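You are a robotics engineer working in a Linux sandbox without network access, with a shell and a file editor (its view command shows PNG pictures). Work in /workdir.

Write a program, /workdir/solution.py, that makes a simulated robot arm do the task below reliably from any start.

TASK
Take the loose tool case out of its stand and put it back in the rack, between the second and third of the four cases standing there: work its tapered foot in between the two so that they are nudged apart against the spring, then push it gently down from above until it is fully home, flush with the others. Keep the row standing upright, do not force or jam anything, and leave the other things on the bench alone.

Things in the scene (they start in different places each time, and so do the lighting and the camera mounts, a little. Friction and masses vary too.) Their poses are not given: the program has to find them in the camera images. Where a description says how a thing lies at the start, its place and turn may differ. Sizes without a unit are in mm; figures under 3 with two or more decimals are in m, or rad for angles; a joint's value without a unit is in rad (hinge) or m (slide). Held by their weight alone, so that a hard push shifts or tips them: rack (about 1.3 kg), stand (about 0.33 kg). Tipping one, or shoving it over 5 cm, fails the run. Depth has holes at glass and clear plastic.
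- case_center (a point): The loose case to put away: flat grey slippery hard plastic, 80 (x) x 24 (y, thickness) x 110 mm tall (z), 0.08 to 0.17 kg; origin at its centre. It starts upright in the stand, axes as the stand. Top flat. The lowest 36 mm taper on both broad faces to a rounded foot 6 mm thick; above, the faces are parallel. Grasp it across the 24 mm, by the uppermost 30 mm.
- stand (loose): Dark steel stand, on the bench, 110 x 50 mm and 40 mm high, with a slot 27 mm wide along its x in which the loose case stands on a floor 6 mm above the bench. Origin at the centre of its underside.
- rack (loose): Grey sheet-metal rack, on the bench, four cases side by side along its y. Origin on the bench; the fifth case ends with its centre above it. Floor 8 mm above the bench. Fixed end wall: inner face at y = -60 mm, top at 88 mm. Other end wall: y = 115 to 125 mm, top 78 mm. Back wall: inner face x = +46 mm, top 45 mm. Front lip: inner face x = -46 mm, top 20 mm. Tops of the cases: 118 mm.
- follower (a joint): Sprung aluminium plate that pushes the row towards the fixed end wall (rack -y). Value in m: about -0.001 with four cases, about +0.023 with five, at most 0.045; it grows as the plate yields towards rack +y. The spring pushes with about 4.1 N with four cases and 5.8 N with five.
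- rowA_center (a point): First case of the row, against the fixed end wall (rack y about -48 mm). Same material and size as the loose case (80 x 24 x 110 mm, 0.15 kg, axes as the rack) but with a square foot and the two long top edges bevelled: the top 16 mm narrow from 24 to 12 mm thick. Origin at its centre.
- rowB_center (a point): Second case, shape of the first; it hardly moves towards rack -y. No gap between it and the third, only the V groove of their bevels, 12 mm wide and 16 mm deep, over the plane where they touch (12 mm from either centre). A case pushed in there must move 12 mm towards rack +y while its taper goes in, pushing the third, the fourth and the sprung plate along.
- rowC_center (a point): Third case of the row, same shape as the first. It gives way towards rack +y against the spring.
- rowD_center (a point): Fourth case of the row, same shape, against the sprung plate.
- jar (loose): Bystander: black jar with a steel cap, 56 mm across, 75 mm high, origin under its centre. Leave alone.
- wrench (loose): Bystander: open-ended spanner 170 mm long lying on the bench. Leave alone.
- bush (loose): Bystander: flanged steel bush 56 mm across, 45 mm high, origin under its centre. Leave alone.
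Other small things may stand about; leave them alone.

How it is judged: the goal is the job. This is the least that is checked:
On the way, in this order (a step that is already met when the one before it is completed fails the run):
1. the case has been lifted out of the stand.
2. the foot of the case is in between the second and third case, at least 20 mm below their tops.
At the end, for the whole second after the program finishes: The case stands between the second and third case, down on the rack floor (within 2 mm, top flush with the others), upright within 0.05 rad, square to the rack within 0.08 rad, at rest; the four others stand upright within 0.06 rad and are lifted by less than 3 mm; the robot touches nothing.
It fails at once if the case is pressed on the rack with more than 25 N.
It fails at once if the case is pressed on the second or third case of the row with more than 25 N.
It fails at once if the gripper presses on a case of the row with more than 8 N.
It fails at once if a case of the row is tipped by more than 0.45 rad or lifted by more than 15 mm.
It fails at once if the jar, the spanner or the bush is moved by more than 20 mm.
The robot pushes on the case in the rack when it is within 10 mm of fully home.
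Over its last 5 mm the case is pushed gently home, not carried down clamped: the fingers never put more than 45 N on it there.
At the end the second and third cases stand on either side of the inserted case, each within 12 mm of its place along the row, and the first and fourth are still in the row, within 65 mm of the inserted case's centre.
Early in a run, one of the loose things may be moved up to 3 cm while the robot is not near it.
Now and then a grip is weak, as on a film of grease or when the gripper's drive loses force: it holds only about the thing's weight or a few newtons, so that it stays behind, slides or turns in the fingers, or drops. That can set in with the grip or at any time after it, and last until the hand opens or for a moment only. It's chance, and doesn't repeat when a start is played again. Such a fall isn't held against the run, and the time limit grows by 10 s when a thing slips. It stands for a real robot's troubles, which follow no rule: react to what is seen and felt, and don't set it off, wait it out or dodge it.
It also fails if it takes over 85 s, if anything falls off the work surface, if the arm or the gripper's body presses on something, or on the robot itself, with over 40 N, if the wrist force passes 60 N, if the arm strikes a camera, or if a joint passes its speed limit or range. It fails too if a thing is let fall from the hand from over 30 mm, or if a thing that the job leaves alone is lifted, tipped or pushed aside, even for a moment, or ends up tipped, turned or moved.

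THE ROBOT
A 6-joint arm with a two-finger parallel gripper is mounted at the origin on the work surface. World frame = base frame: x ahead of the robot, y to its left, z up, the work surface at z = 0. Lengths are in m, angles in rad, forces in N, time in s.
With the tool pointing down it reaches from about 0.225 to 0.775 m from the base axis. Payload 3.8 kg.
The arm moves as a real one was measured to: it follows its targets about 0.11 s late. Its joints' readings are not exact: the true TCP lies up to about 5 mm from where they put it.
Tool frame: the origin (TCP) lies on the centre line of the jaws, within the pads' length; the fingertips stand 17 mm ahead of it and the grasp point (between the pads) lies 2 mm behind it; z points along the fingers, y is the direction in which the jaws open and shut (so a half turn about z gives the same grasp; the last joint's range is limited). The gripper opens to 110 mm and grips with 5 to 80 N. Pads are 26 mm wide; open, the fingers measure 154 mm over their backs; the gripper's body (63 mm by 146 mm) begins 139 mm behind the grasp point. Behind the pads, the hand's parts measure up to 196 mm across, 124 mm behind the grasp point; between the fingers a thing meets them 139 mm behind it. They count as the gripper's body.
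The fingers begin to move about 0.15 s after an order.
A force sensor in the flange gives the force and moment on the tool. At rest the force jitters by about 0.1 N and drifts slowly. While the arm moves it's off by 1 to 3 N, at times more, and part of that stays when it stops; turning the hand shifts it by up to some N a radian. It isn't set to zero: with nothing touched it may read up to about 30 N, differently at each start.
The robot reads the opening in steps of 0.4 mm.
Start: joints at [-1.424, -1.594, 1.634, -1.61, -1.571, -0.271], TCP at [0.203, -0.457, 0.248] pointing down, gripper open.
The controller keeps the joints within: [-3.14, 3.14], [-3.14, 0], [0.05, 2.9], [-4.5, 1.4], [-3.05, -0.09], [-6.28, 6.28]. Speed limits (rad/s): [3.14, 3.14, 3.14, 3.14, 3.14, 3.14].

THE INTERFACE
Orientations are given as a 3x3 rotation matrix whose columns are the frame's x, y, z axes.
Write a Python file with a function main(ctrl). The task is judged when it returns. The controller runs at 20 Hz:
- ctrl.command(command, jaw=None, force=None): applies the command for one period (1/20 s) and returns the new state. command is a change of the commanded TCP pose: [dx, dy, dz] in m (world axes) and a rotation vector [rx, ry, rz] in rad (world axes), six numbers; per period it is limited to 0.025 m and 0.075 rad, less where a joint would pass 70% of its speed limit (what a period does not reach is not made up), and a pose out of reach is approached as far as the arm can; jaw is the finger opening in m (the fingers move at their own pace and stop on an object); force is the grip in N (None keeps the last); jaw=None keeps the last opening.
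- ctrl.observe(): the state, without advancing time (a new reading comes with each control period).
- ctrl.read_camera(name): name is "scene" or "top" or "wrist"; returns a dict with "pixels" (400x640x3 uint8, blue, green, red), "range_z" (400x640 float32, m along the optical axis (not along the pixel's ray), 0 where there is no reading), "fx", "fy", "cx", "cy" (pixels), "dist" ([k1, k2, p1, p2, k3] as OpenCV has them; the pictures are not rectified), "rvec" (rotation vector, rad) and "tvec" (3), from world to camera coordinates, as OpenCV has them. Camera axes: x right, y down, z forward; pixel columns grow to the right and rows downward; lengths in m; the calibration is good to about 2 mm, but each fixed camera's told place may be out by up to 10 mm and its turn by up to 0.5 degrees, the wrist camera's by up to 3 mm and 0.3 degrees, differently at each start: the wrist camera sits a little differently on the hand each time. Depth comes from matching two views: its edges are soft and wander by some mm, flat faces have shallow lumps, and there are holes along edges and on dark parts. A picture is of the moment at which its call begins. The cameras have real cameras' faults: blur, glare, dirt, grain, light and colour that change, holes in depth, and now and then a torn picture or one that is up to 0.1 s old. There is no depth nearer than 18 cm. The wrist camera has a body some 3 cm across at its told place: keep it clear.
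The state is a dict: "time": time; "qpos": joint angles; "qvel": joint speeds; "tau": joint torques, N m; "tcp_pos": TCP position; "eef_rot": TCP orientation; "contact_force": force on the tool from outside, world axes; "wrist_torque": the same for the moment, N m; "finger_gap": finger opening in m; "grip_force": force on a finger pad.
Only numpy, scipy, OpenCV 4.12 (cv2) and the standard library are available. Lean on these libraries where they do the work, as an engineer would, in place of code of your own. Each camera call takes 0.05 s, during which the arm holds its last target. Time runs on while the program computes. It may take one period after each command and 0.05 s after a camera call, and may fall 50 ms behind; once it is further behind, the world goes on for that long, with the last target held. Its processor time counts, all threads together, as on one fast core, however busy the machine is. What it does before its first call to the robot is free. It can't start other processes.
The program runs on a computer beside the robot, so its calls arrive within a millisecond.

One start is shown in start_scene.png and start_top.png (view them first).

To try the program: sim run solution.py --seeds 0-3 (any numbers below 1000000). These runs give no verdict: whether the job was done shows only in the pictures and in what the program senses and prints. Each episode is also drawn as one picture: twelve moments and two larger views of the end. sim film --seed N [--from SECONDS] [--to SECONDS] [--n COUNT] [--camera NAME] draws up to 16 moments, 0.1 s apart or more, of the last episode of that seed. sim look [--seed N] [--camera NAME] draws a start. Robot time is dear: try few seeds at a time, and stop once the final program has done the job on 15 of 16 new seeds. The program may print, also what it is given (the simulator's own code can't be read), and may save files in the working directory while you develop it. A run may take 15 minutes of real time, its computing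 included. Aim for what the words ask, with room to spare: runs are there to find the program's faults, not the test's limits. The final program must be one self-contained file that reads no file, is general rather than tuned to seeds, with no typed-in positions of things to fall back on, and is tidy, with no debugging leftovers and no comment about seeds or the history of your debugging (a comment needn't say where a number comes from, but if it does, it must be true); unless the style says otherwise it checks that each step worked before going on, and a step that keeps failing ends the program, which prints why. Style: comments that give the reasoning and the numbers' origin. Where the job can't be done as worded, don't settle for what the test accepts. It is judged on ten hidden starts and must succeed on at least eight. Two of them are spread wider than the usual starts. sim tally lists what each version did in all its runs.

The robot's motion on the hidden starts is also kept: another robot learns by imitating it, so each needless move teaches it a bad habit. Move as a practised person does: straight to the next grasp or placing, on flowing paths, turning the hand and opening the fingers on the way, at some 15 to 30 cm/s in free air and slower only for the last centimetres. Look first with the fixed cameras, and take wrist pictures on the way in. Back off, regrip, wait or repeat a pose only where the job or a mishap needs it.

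View /workdir/start_scene.png

View /workdir/start_top.png

```bash
cd /workdir; ls -la; sim --help; nproc; python3 -c "import numpy,scipy,cv2;print(numpy.__version__,scipy.__version__,cv2.__version__)"; python3 -c "import matplotlib"
```

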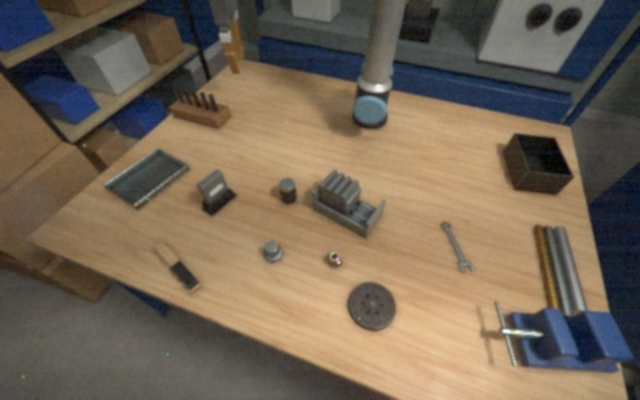

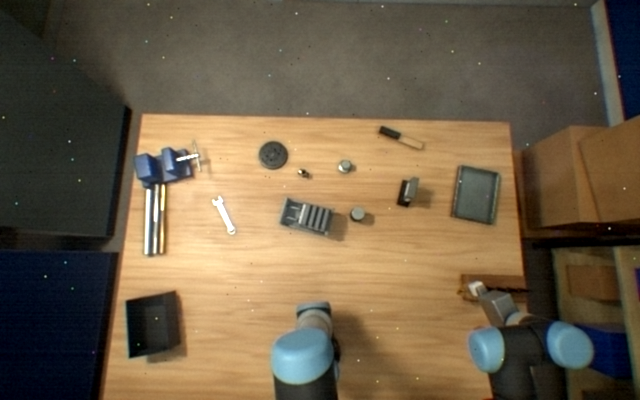

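```text
total 636
drwxr-xr-x  3 agent agent   4096 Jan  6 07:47 .
drwxr-xr-x 23 root  root    4096 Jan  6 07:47 ..
drwxr-xr-x  2 agent agent   4096 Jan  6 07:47 pics
-rw-r--r--  1 agent agent 331626 Jan  1  1970 start_scene.png
-rw-r--r--  1 agent agent 307162 Jan  1  1970 start_top.png
usage: sim [-h] {run,look,film,tally} ...

positional arguments:
  {run,look,film,tally}

options:
  -h, --help            show this help message and exit
4
2.3.5 1.16.1 4.12.0
Traceback (most recent call last):
  File "<string>", line 1, in <module>
    import matplotlib
ModuleNotFoundError: No module named 'matplotlib'
```

```bash
cd /workdir; sim run --help; sim look --help; sim film --help; sim tally --help; ls pics; mkdir -p dev
cat > dev/grab.py <<'E'
import numpy as np, pickle, os
def main(ctrl):
    s=ctrl.observe(); print(s)
    d={n:ctrl.read_camera(n) for n in ("scene","top","wrist")}
    for n,c in d.items(): print(n,{k:v for k,v in c.items() if k not in("pixels","range_z")})
    d['s']=s
    i=0
    while os.path.exists(f'/workdir/dev/g{i}.pkl'): i+=1
    pickle.dump(d,open(f'/workdir/dev/g{i}.pkl','wb'))
E
time sim run dev/grab.py --seeds 0-1; ls dev pics
```

```text
usage: sim run [-h] [--seeds SEEDS] [--film] program

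positional arguments:
  program

options:
  -h, --help     show this help message and exit
  --seeds SEEDS
  --film
usage: sim look [-h] [--seed SEED] [--camera CAMERA]

options:
  -h, --help       show this help message and exit
  --seed SEED
  --camera CAMERA
usage: sim film [-h] [--seed SEED] [--from START] [--to STOP] [--n N]
                [--camera CAMERA]

options:
  -h, --help       show this help message and exit
  --seed SEED
  --from START
  --to STOP
  --n N
  --camera CAMERA
usage: sim tally [-h] [program]

positional arguments:
  program

options:
  -h, --help  show this help message and exit
seed 0: ran (1.45 s)
  peaks (forces smoothed over 0.04 s; joint_speed as a share of its limit): {'wrist_N': 0.03, 'joint_speed': 0.0}
  printed:
    {'time': 0.0, 'qpos': array([-1.424304, -1.594296,  1.6338  , -1.610304, -1.5708  , -0.271308]), 'qvel': array([ 0.00086627, -0.00029771, -0.00099566, -0.00049131, -0.00074711,
           -0.00010073]), 'tau': array([ 2.26979224e-02, -2.31546809e+01, -2.45879566e+01, -2.85913435e+00,
           -2.37742237e-02,  1.02428160e-02]), 'tcp_pos': array([ 0.20287811, -0.45698975,  0.24810148]), 'eef_rot': array([[-4.05750971e-01,  9.13983670e-01, -3.09768821e-06],
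           [ 9.13983670e-01,  4.05750971e-01, -4.17003588e-06],
           [-2.55445470e-06, -4.52323254e-06, -1.00000000e+00]]), 'contact_force': array([  3.65956627,   6.88954654, -11.53079528]), 'wrist_torque': array([ 0.25335823, -0.23805037, -0.06084683]), 'grip_force': 0.0, 'finger_gap': 0.110467}
    scene {'fx': 291.93333333333334, 'fy': 291.93333333333334, 'cx': 324.3, 'cy': 207.9, 'dist': array([0., 0., 0., 0., 0.]), 'rvec': array([ 1.5304247 ,  2.21885747, -0.70143428]), 'tvec': array([ 0.17412625, -0.38121122,  1.2391763 ])}
    top {'fx': 291.4111111111111, 'fy': 291.23333333333335, 'cx': 320.6222222222222, 'cy': 203.5888888888889, 'dist': array([0., 0., 0., 0., 0.]), 'rvec': array([ 2.11891266, -2.14024349,  0.19194656]), 'tvec': array([0.00754682, 0.56355717, 1.11048808])}
    wrist {'fx': 388.8, 'fy': 388.44, 'cx': 320.45, 'cy': 201.48, 'dist': array([-0.05332,  0.06138, -0.0001 ,  0.00027, -0.02009]), 'rvec': array([-0.63682096,  3.01131869,  0.33088604]), 'tvec': array([-0.02420606,  0.45794746,  0.56619807])}
seed 1: ran (1.45 s)
  peaks (forces smoothed over 0.04 s; joint_speed as a share of its limit): {'wrist_N': 0.03, 'joint_speed': 0.0}
  printed:
    {'time': 0.0, 'qpos': array([-1.424304, -1.594296,  1.6338  , -1.610304, -1.5708  , -0.271296]), 'qvel': array([ 1.05772753e-04,  2.38388514e-04, -8.33462234e-04, -7.93797267e-05,
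            1.36911818e-03,  8.58850138e-04]), 'tau': array([ 2.82376353e-02, -2.31881795e+01, -2.45753131e+01, -2.85534059e+00,
            4.45492068e-03,  2.38135977e-02]), 'tcp_pos': array([ 0.20287811, -0.45698975,  0.24810148]), 'eef_rot': array([[-4.05740003e-01,  9.13988539e-01, -3.09768821e-06],
           [ 9.13988539e-01,  4.05740003e-01, -4.17003588e-06],
           [-2.55450898e-06, -4.52320189e-06, -1.00000000e+00]]), 'contact_force': array([ 0.98614533, -6.67077549, -2.97614433]), 'wrist_torque': array([-0.07478476, -0.00553097,  0.00185031]), 'grip_force': 0.0, 'finger_gap': 0.110467}
    scene {'fx': 291.93333333333334, 'fy': 291.93333333333334, 'cx': 324.3, 'cy': 207.9, 'dist': array([0., 0., 0., 0., 0.]), 'rvec': array([ 1.58300314,  2.15814266, -0.69752057]), 'tvec': array([ 0.13736282, -0.39765465,  1.21307829])}
    top {'fx': 291.4111111111111, 'fy': 291.23333333333335, 'cx': 320.6222222222222, 'cy': 203.5888888888889, 'dist': array([0., 0., 0., 0., 0.]), 'rvec': array([ 2.09969627, -2.14291327,  0.19246741]), 'tvec': array([0.03293344, 0.55401788, 1.12714971])}
    wrist {'fx': 388.8, 'fy': 388.44, 'cx': 320.45, 'cy': 201.48, 'dist': array([-0.05332,  0.06138, -0.0001 ,  0.00027, -0.02009]), 'rvec': array([-0.63682096,  3.01131869,  0.33088604]), 'tvec': array([-0.02420854,  0.45794698,  0.56619891])}
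2 run
dev:
g0.pkl
g1.pkl
grab.py

pics:

real	0m3.494s
user	0m0.019s
sys	0m0.008s
```

```bash
cd /workdir; sed -i '/print(n,/d; s/; print(s)//' dev/grab.py; sim run dev/grab.py --seeds 2-11 | grep seed
cat > dev/v.py <<'E'
import numpy as np, pickle, cv2
def cloud(c):
    K=np.array([[c['fx'],0,c['cx']],[0,c['fy'],c['cy']],[0,0,1]])
    u,v=np.meshgrid(np.arange(640.),np.arange(400.))
    n=cv2.undistortPoints(np.stack([u,v],-1).reshape(-1,1,2),K,c['dist']).reshape(400,640,2)
    z=c['range_z'];P=np.dstack([n*z[...,None],z]);R=cv2.Rodrigues(c['rvec'])[0]
    W=(P-c['tvec'])@R; W[z==0]=np.nan
    return W
def hv(W,lo=-.01,hi=.13):
    h=cv2.applyColorMap(np.uint8(np.clip((np.nan_to_num(W[...,2])-lo)/(hi-lo),0,1)*255),cv2.COLORMAP_TURBO);h[np.isnan(W[...,2])]=0;return h
E
cd dev; python3 -c "
from v import *
d=pickle.load(open('g0.pkl','rb'))
cv2.imwrite('a.png',np.vstack([np.hstack([d[n]['pixels'],hv(cloud(d[n]))]) for n in ('scene','top','wrist')]))
s=d['s'];c=d['wrist'];R=cv2.Rodrigues(c['rvec'])[0];o=-R.T@c['tvec']
print(s['eef_rot'].T@(o-s['tcp_pos']),s['eef_rot'].T@R.T)
for n in ('scene','top'):
  c=d[n];R=cv2.Rodrigues(c['rvec'])[0];print(-R.T@c['tvec'])
ims=[pickle.load(open(f'g{i}.pkl','rb'))['top']['pixels'][90:330,110:540] for i in range(12)]
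cv2.imwrite('b.png',np.vstack([np.hstack(ims[i:i+3]) for i in range(0,12,3)]))
"
```

View /workdir/dev/a.png

View /workdir/dev/b.png

```text
seed 2: ran (1.45 s)
seed 3: ran (1.45 s)
seed 4: ran (1.45 s)
seed 5: ran (1.45 s)
seed 6: ran (1.45 s)
seed 7: ran (1.45 s)
seed 8: ran (1.45 s)
seed 9: ran (1.45 s)
seed 10: ran (1.45 s)
seed 11: ran (1.45 s)
[-0.07001355 -0.02440515 -0.20507997] [[ 8.98808416e-04  9.76106372e-01  2.17291376e-01]
 [-9.99999341e-01  1.03261835e-03 -5.02263505e-04]
 [-7.14641670e-04 -2.17290782e-01  9.76106657e-01]]
[1.03221036 0.17227987 0.74392077]
[0.33627021 0.01768977 1.21041163]
```

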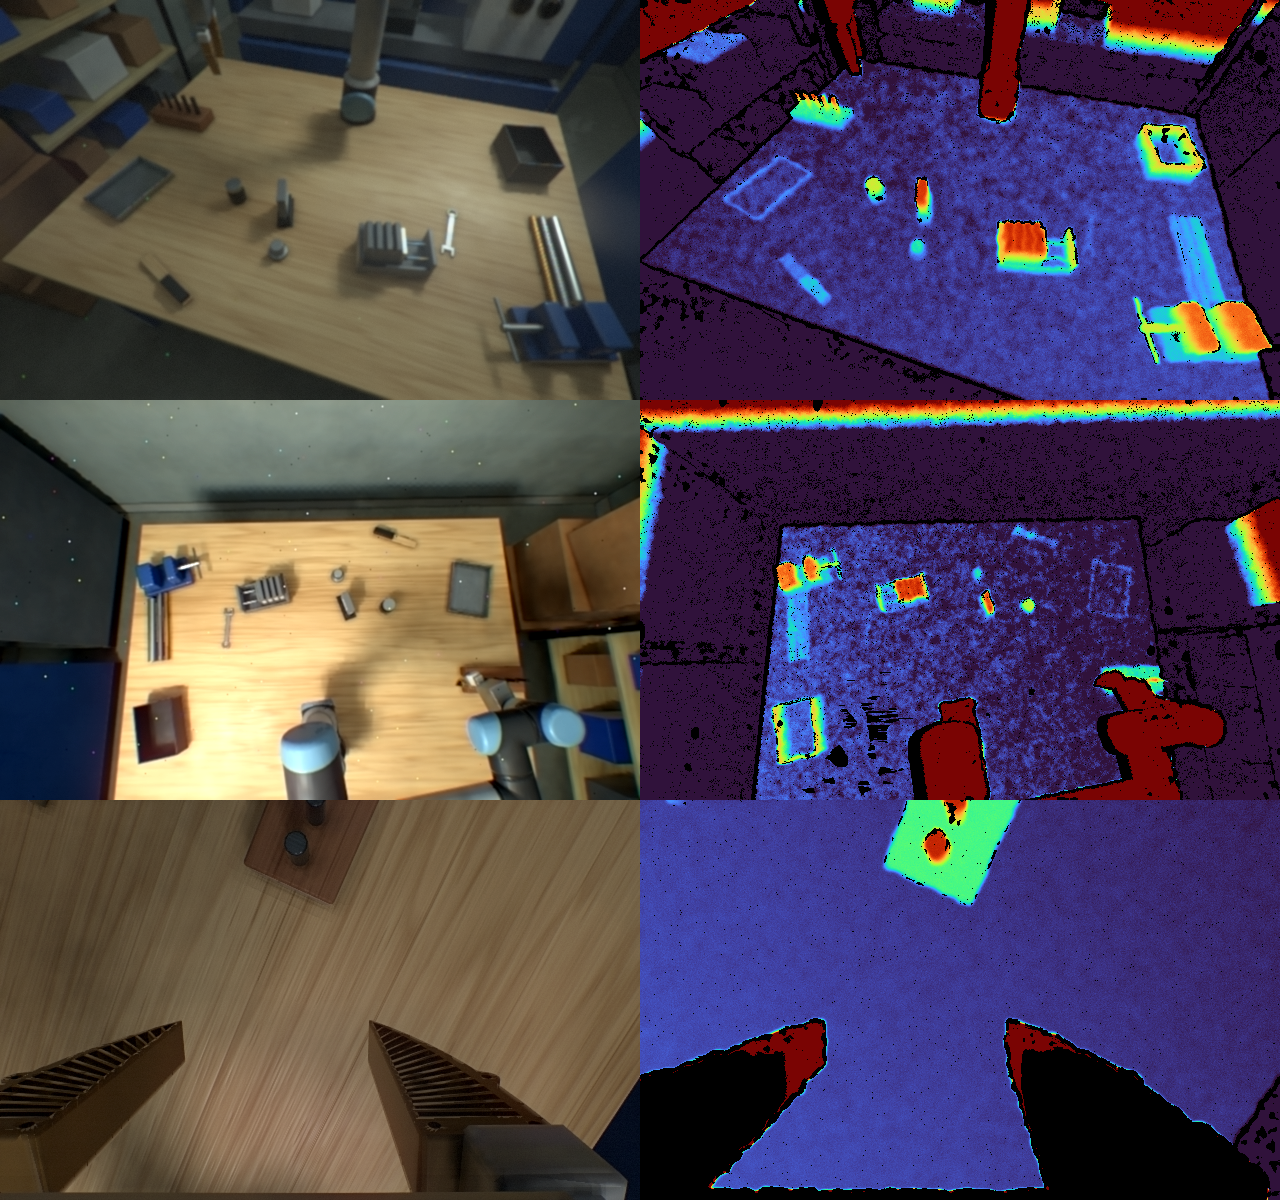

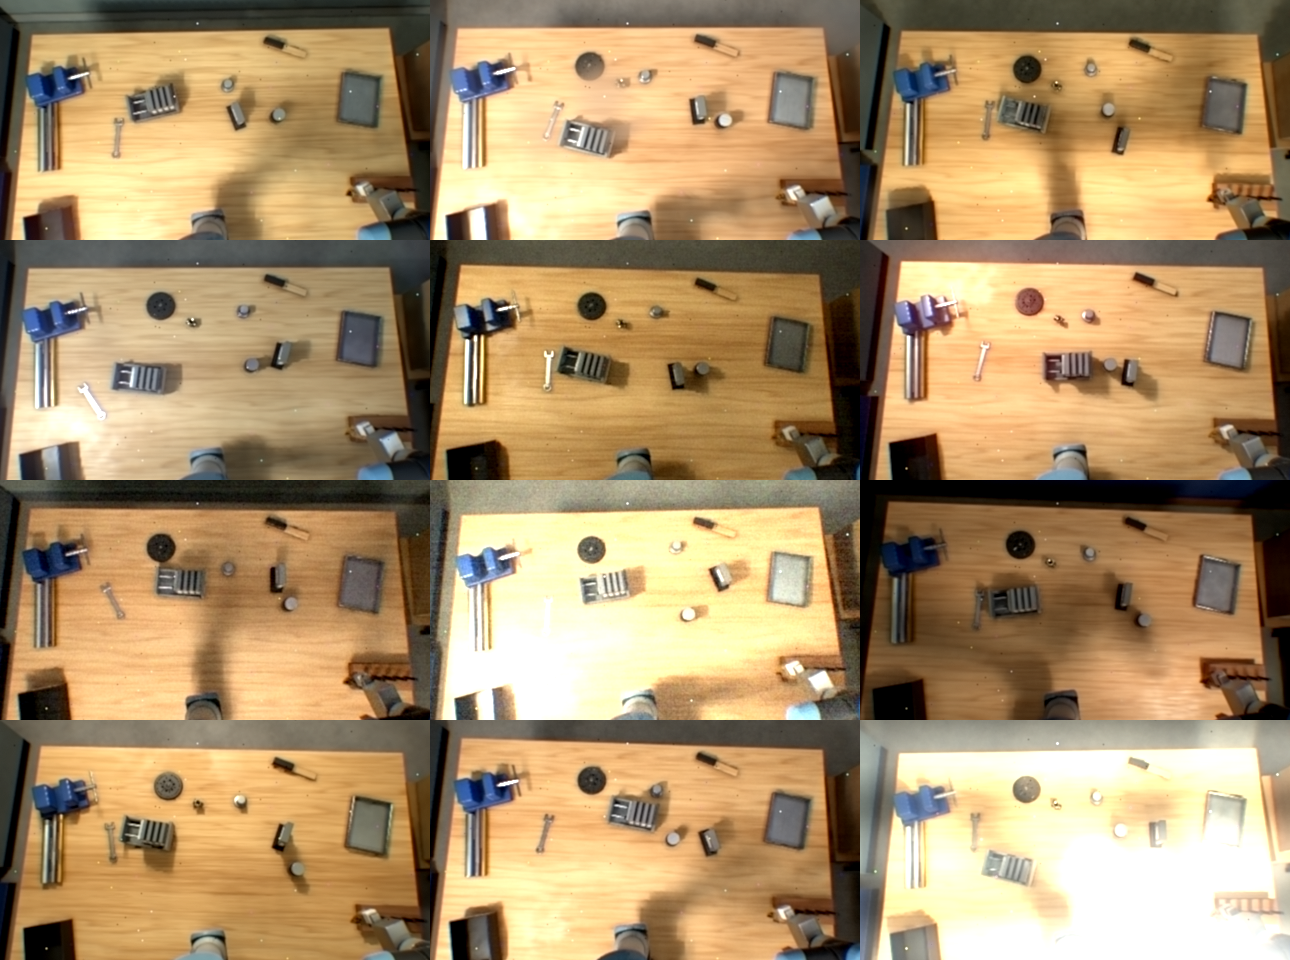

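```bash
cd /workdir/dev; cat > t1.py <<'E'
from v import *
def hm(W,res=.003):
    P=W.reshape(-1,3);P=P[np.isfinite(P[:,0])]
    m=(P[:,0]>.1)&(P[:,0]<.85)&(abs(P[:,1])<.75);P=P[m]
    b=P[abs(P[:,2])<.03][::7]
    for t in (.015,.008,.006):
        A=np.c_[b[:,:2],np.ones(len(b))];k=np.linalg.lstsq(A,b[:,2],rcond=None)[0];r=b[:,2]-A@k;b=b[abs(r)<t]
    print(k.round(4),r.std().round(4),end=' ')
    P[:,2]-=P[:,:2]@k[:2]+k[2]
    H=np.full((250,500),np.nan);o=np.argsort(P[:,2]);P=P[o]
    H[((.85-P[:,0])/res).astype(int),((.75-P[:,1])/res).astype(int)]=P[:,2]
    return hv(np.dstack([H,H,H]))
R=[]
for i in (1,4,5,7,11):
    d=pickle.load(open(f'g{i}.pkl','rb'))
    R.append(np.hstack([hm(cloud(d[n])) for n in('top','scene')]));print()
cv2.imwrite('a.png',cv2.resize(np.vstack(R),None,fx=1.4,fy=1.4,interpolation=0))
E
python3 t1.py
```

View /workdir/dev/a.png

```text
[-0.0006  0.0021  0.0043] 0.0036 [-0.0051  0.0057  0.0071] 0.0026 
[0.0054 0.0021 0.0044] 0.0036 [ 0.0006  0.0083 -0.0115] 0.0026 
[-0.0007 -0.0058  0.004 ] 0.0037 [ 0.0024 -0.003  -0.0015] 0.0025 
[ 0.0035 -0.0005 -0.0054] 0.0037 [ 0.0032  0.0069 -0.0043] 0.0025 
[-0.0038 -0.0012  0.0044] 0.0038 [-0.0032 -0.002   0.0023] 0.0026
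```

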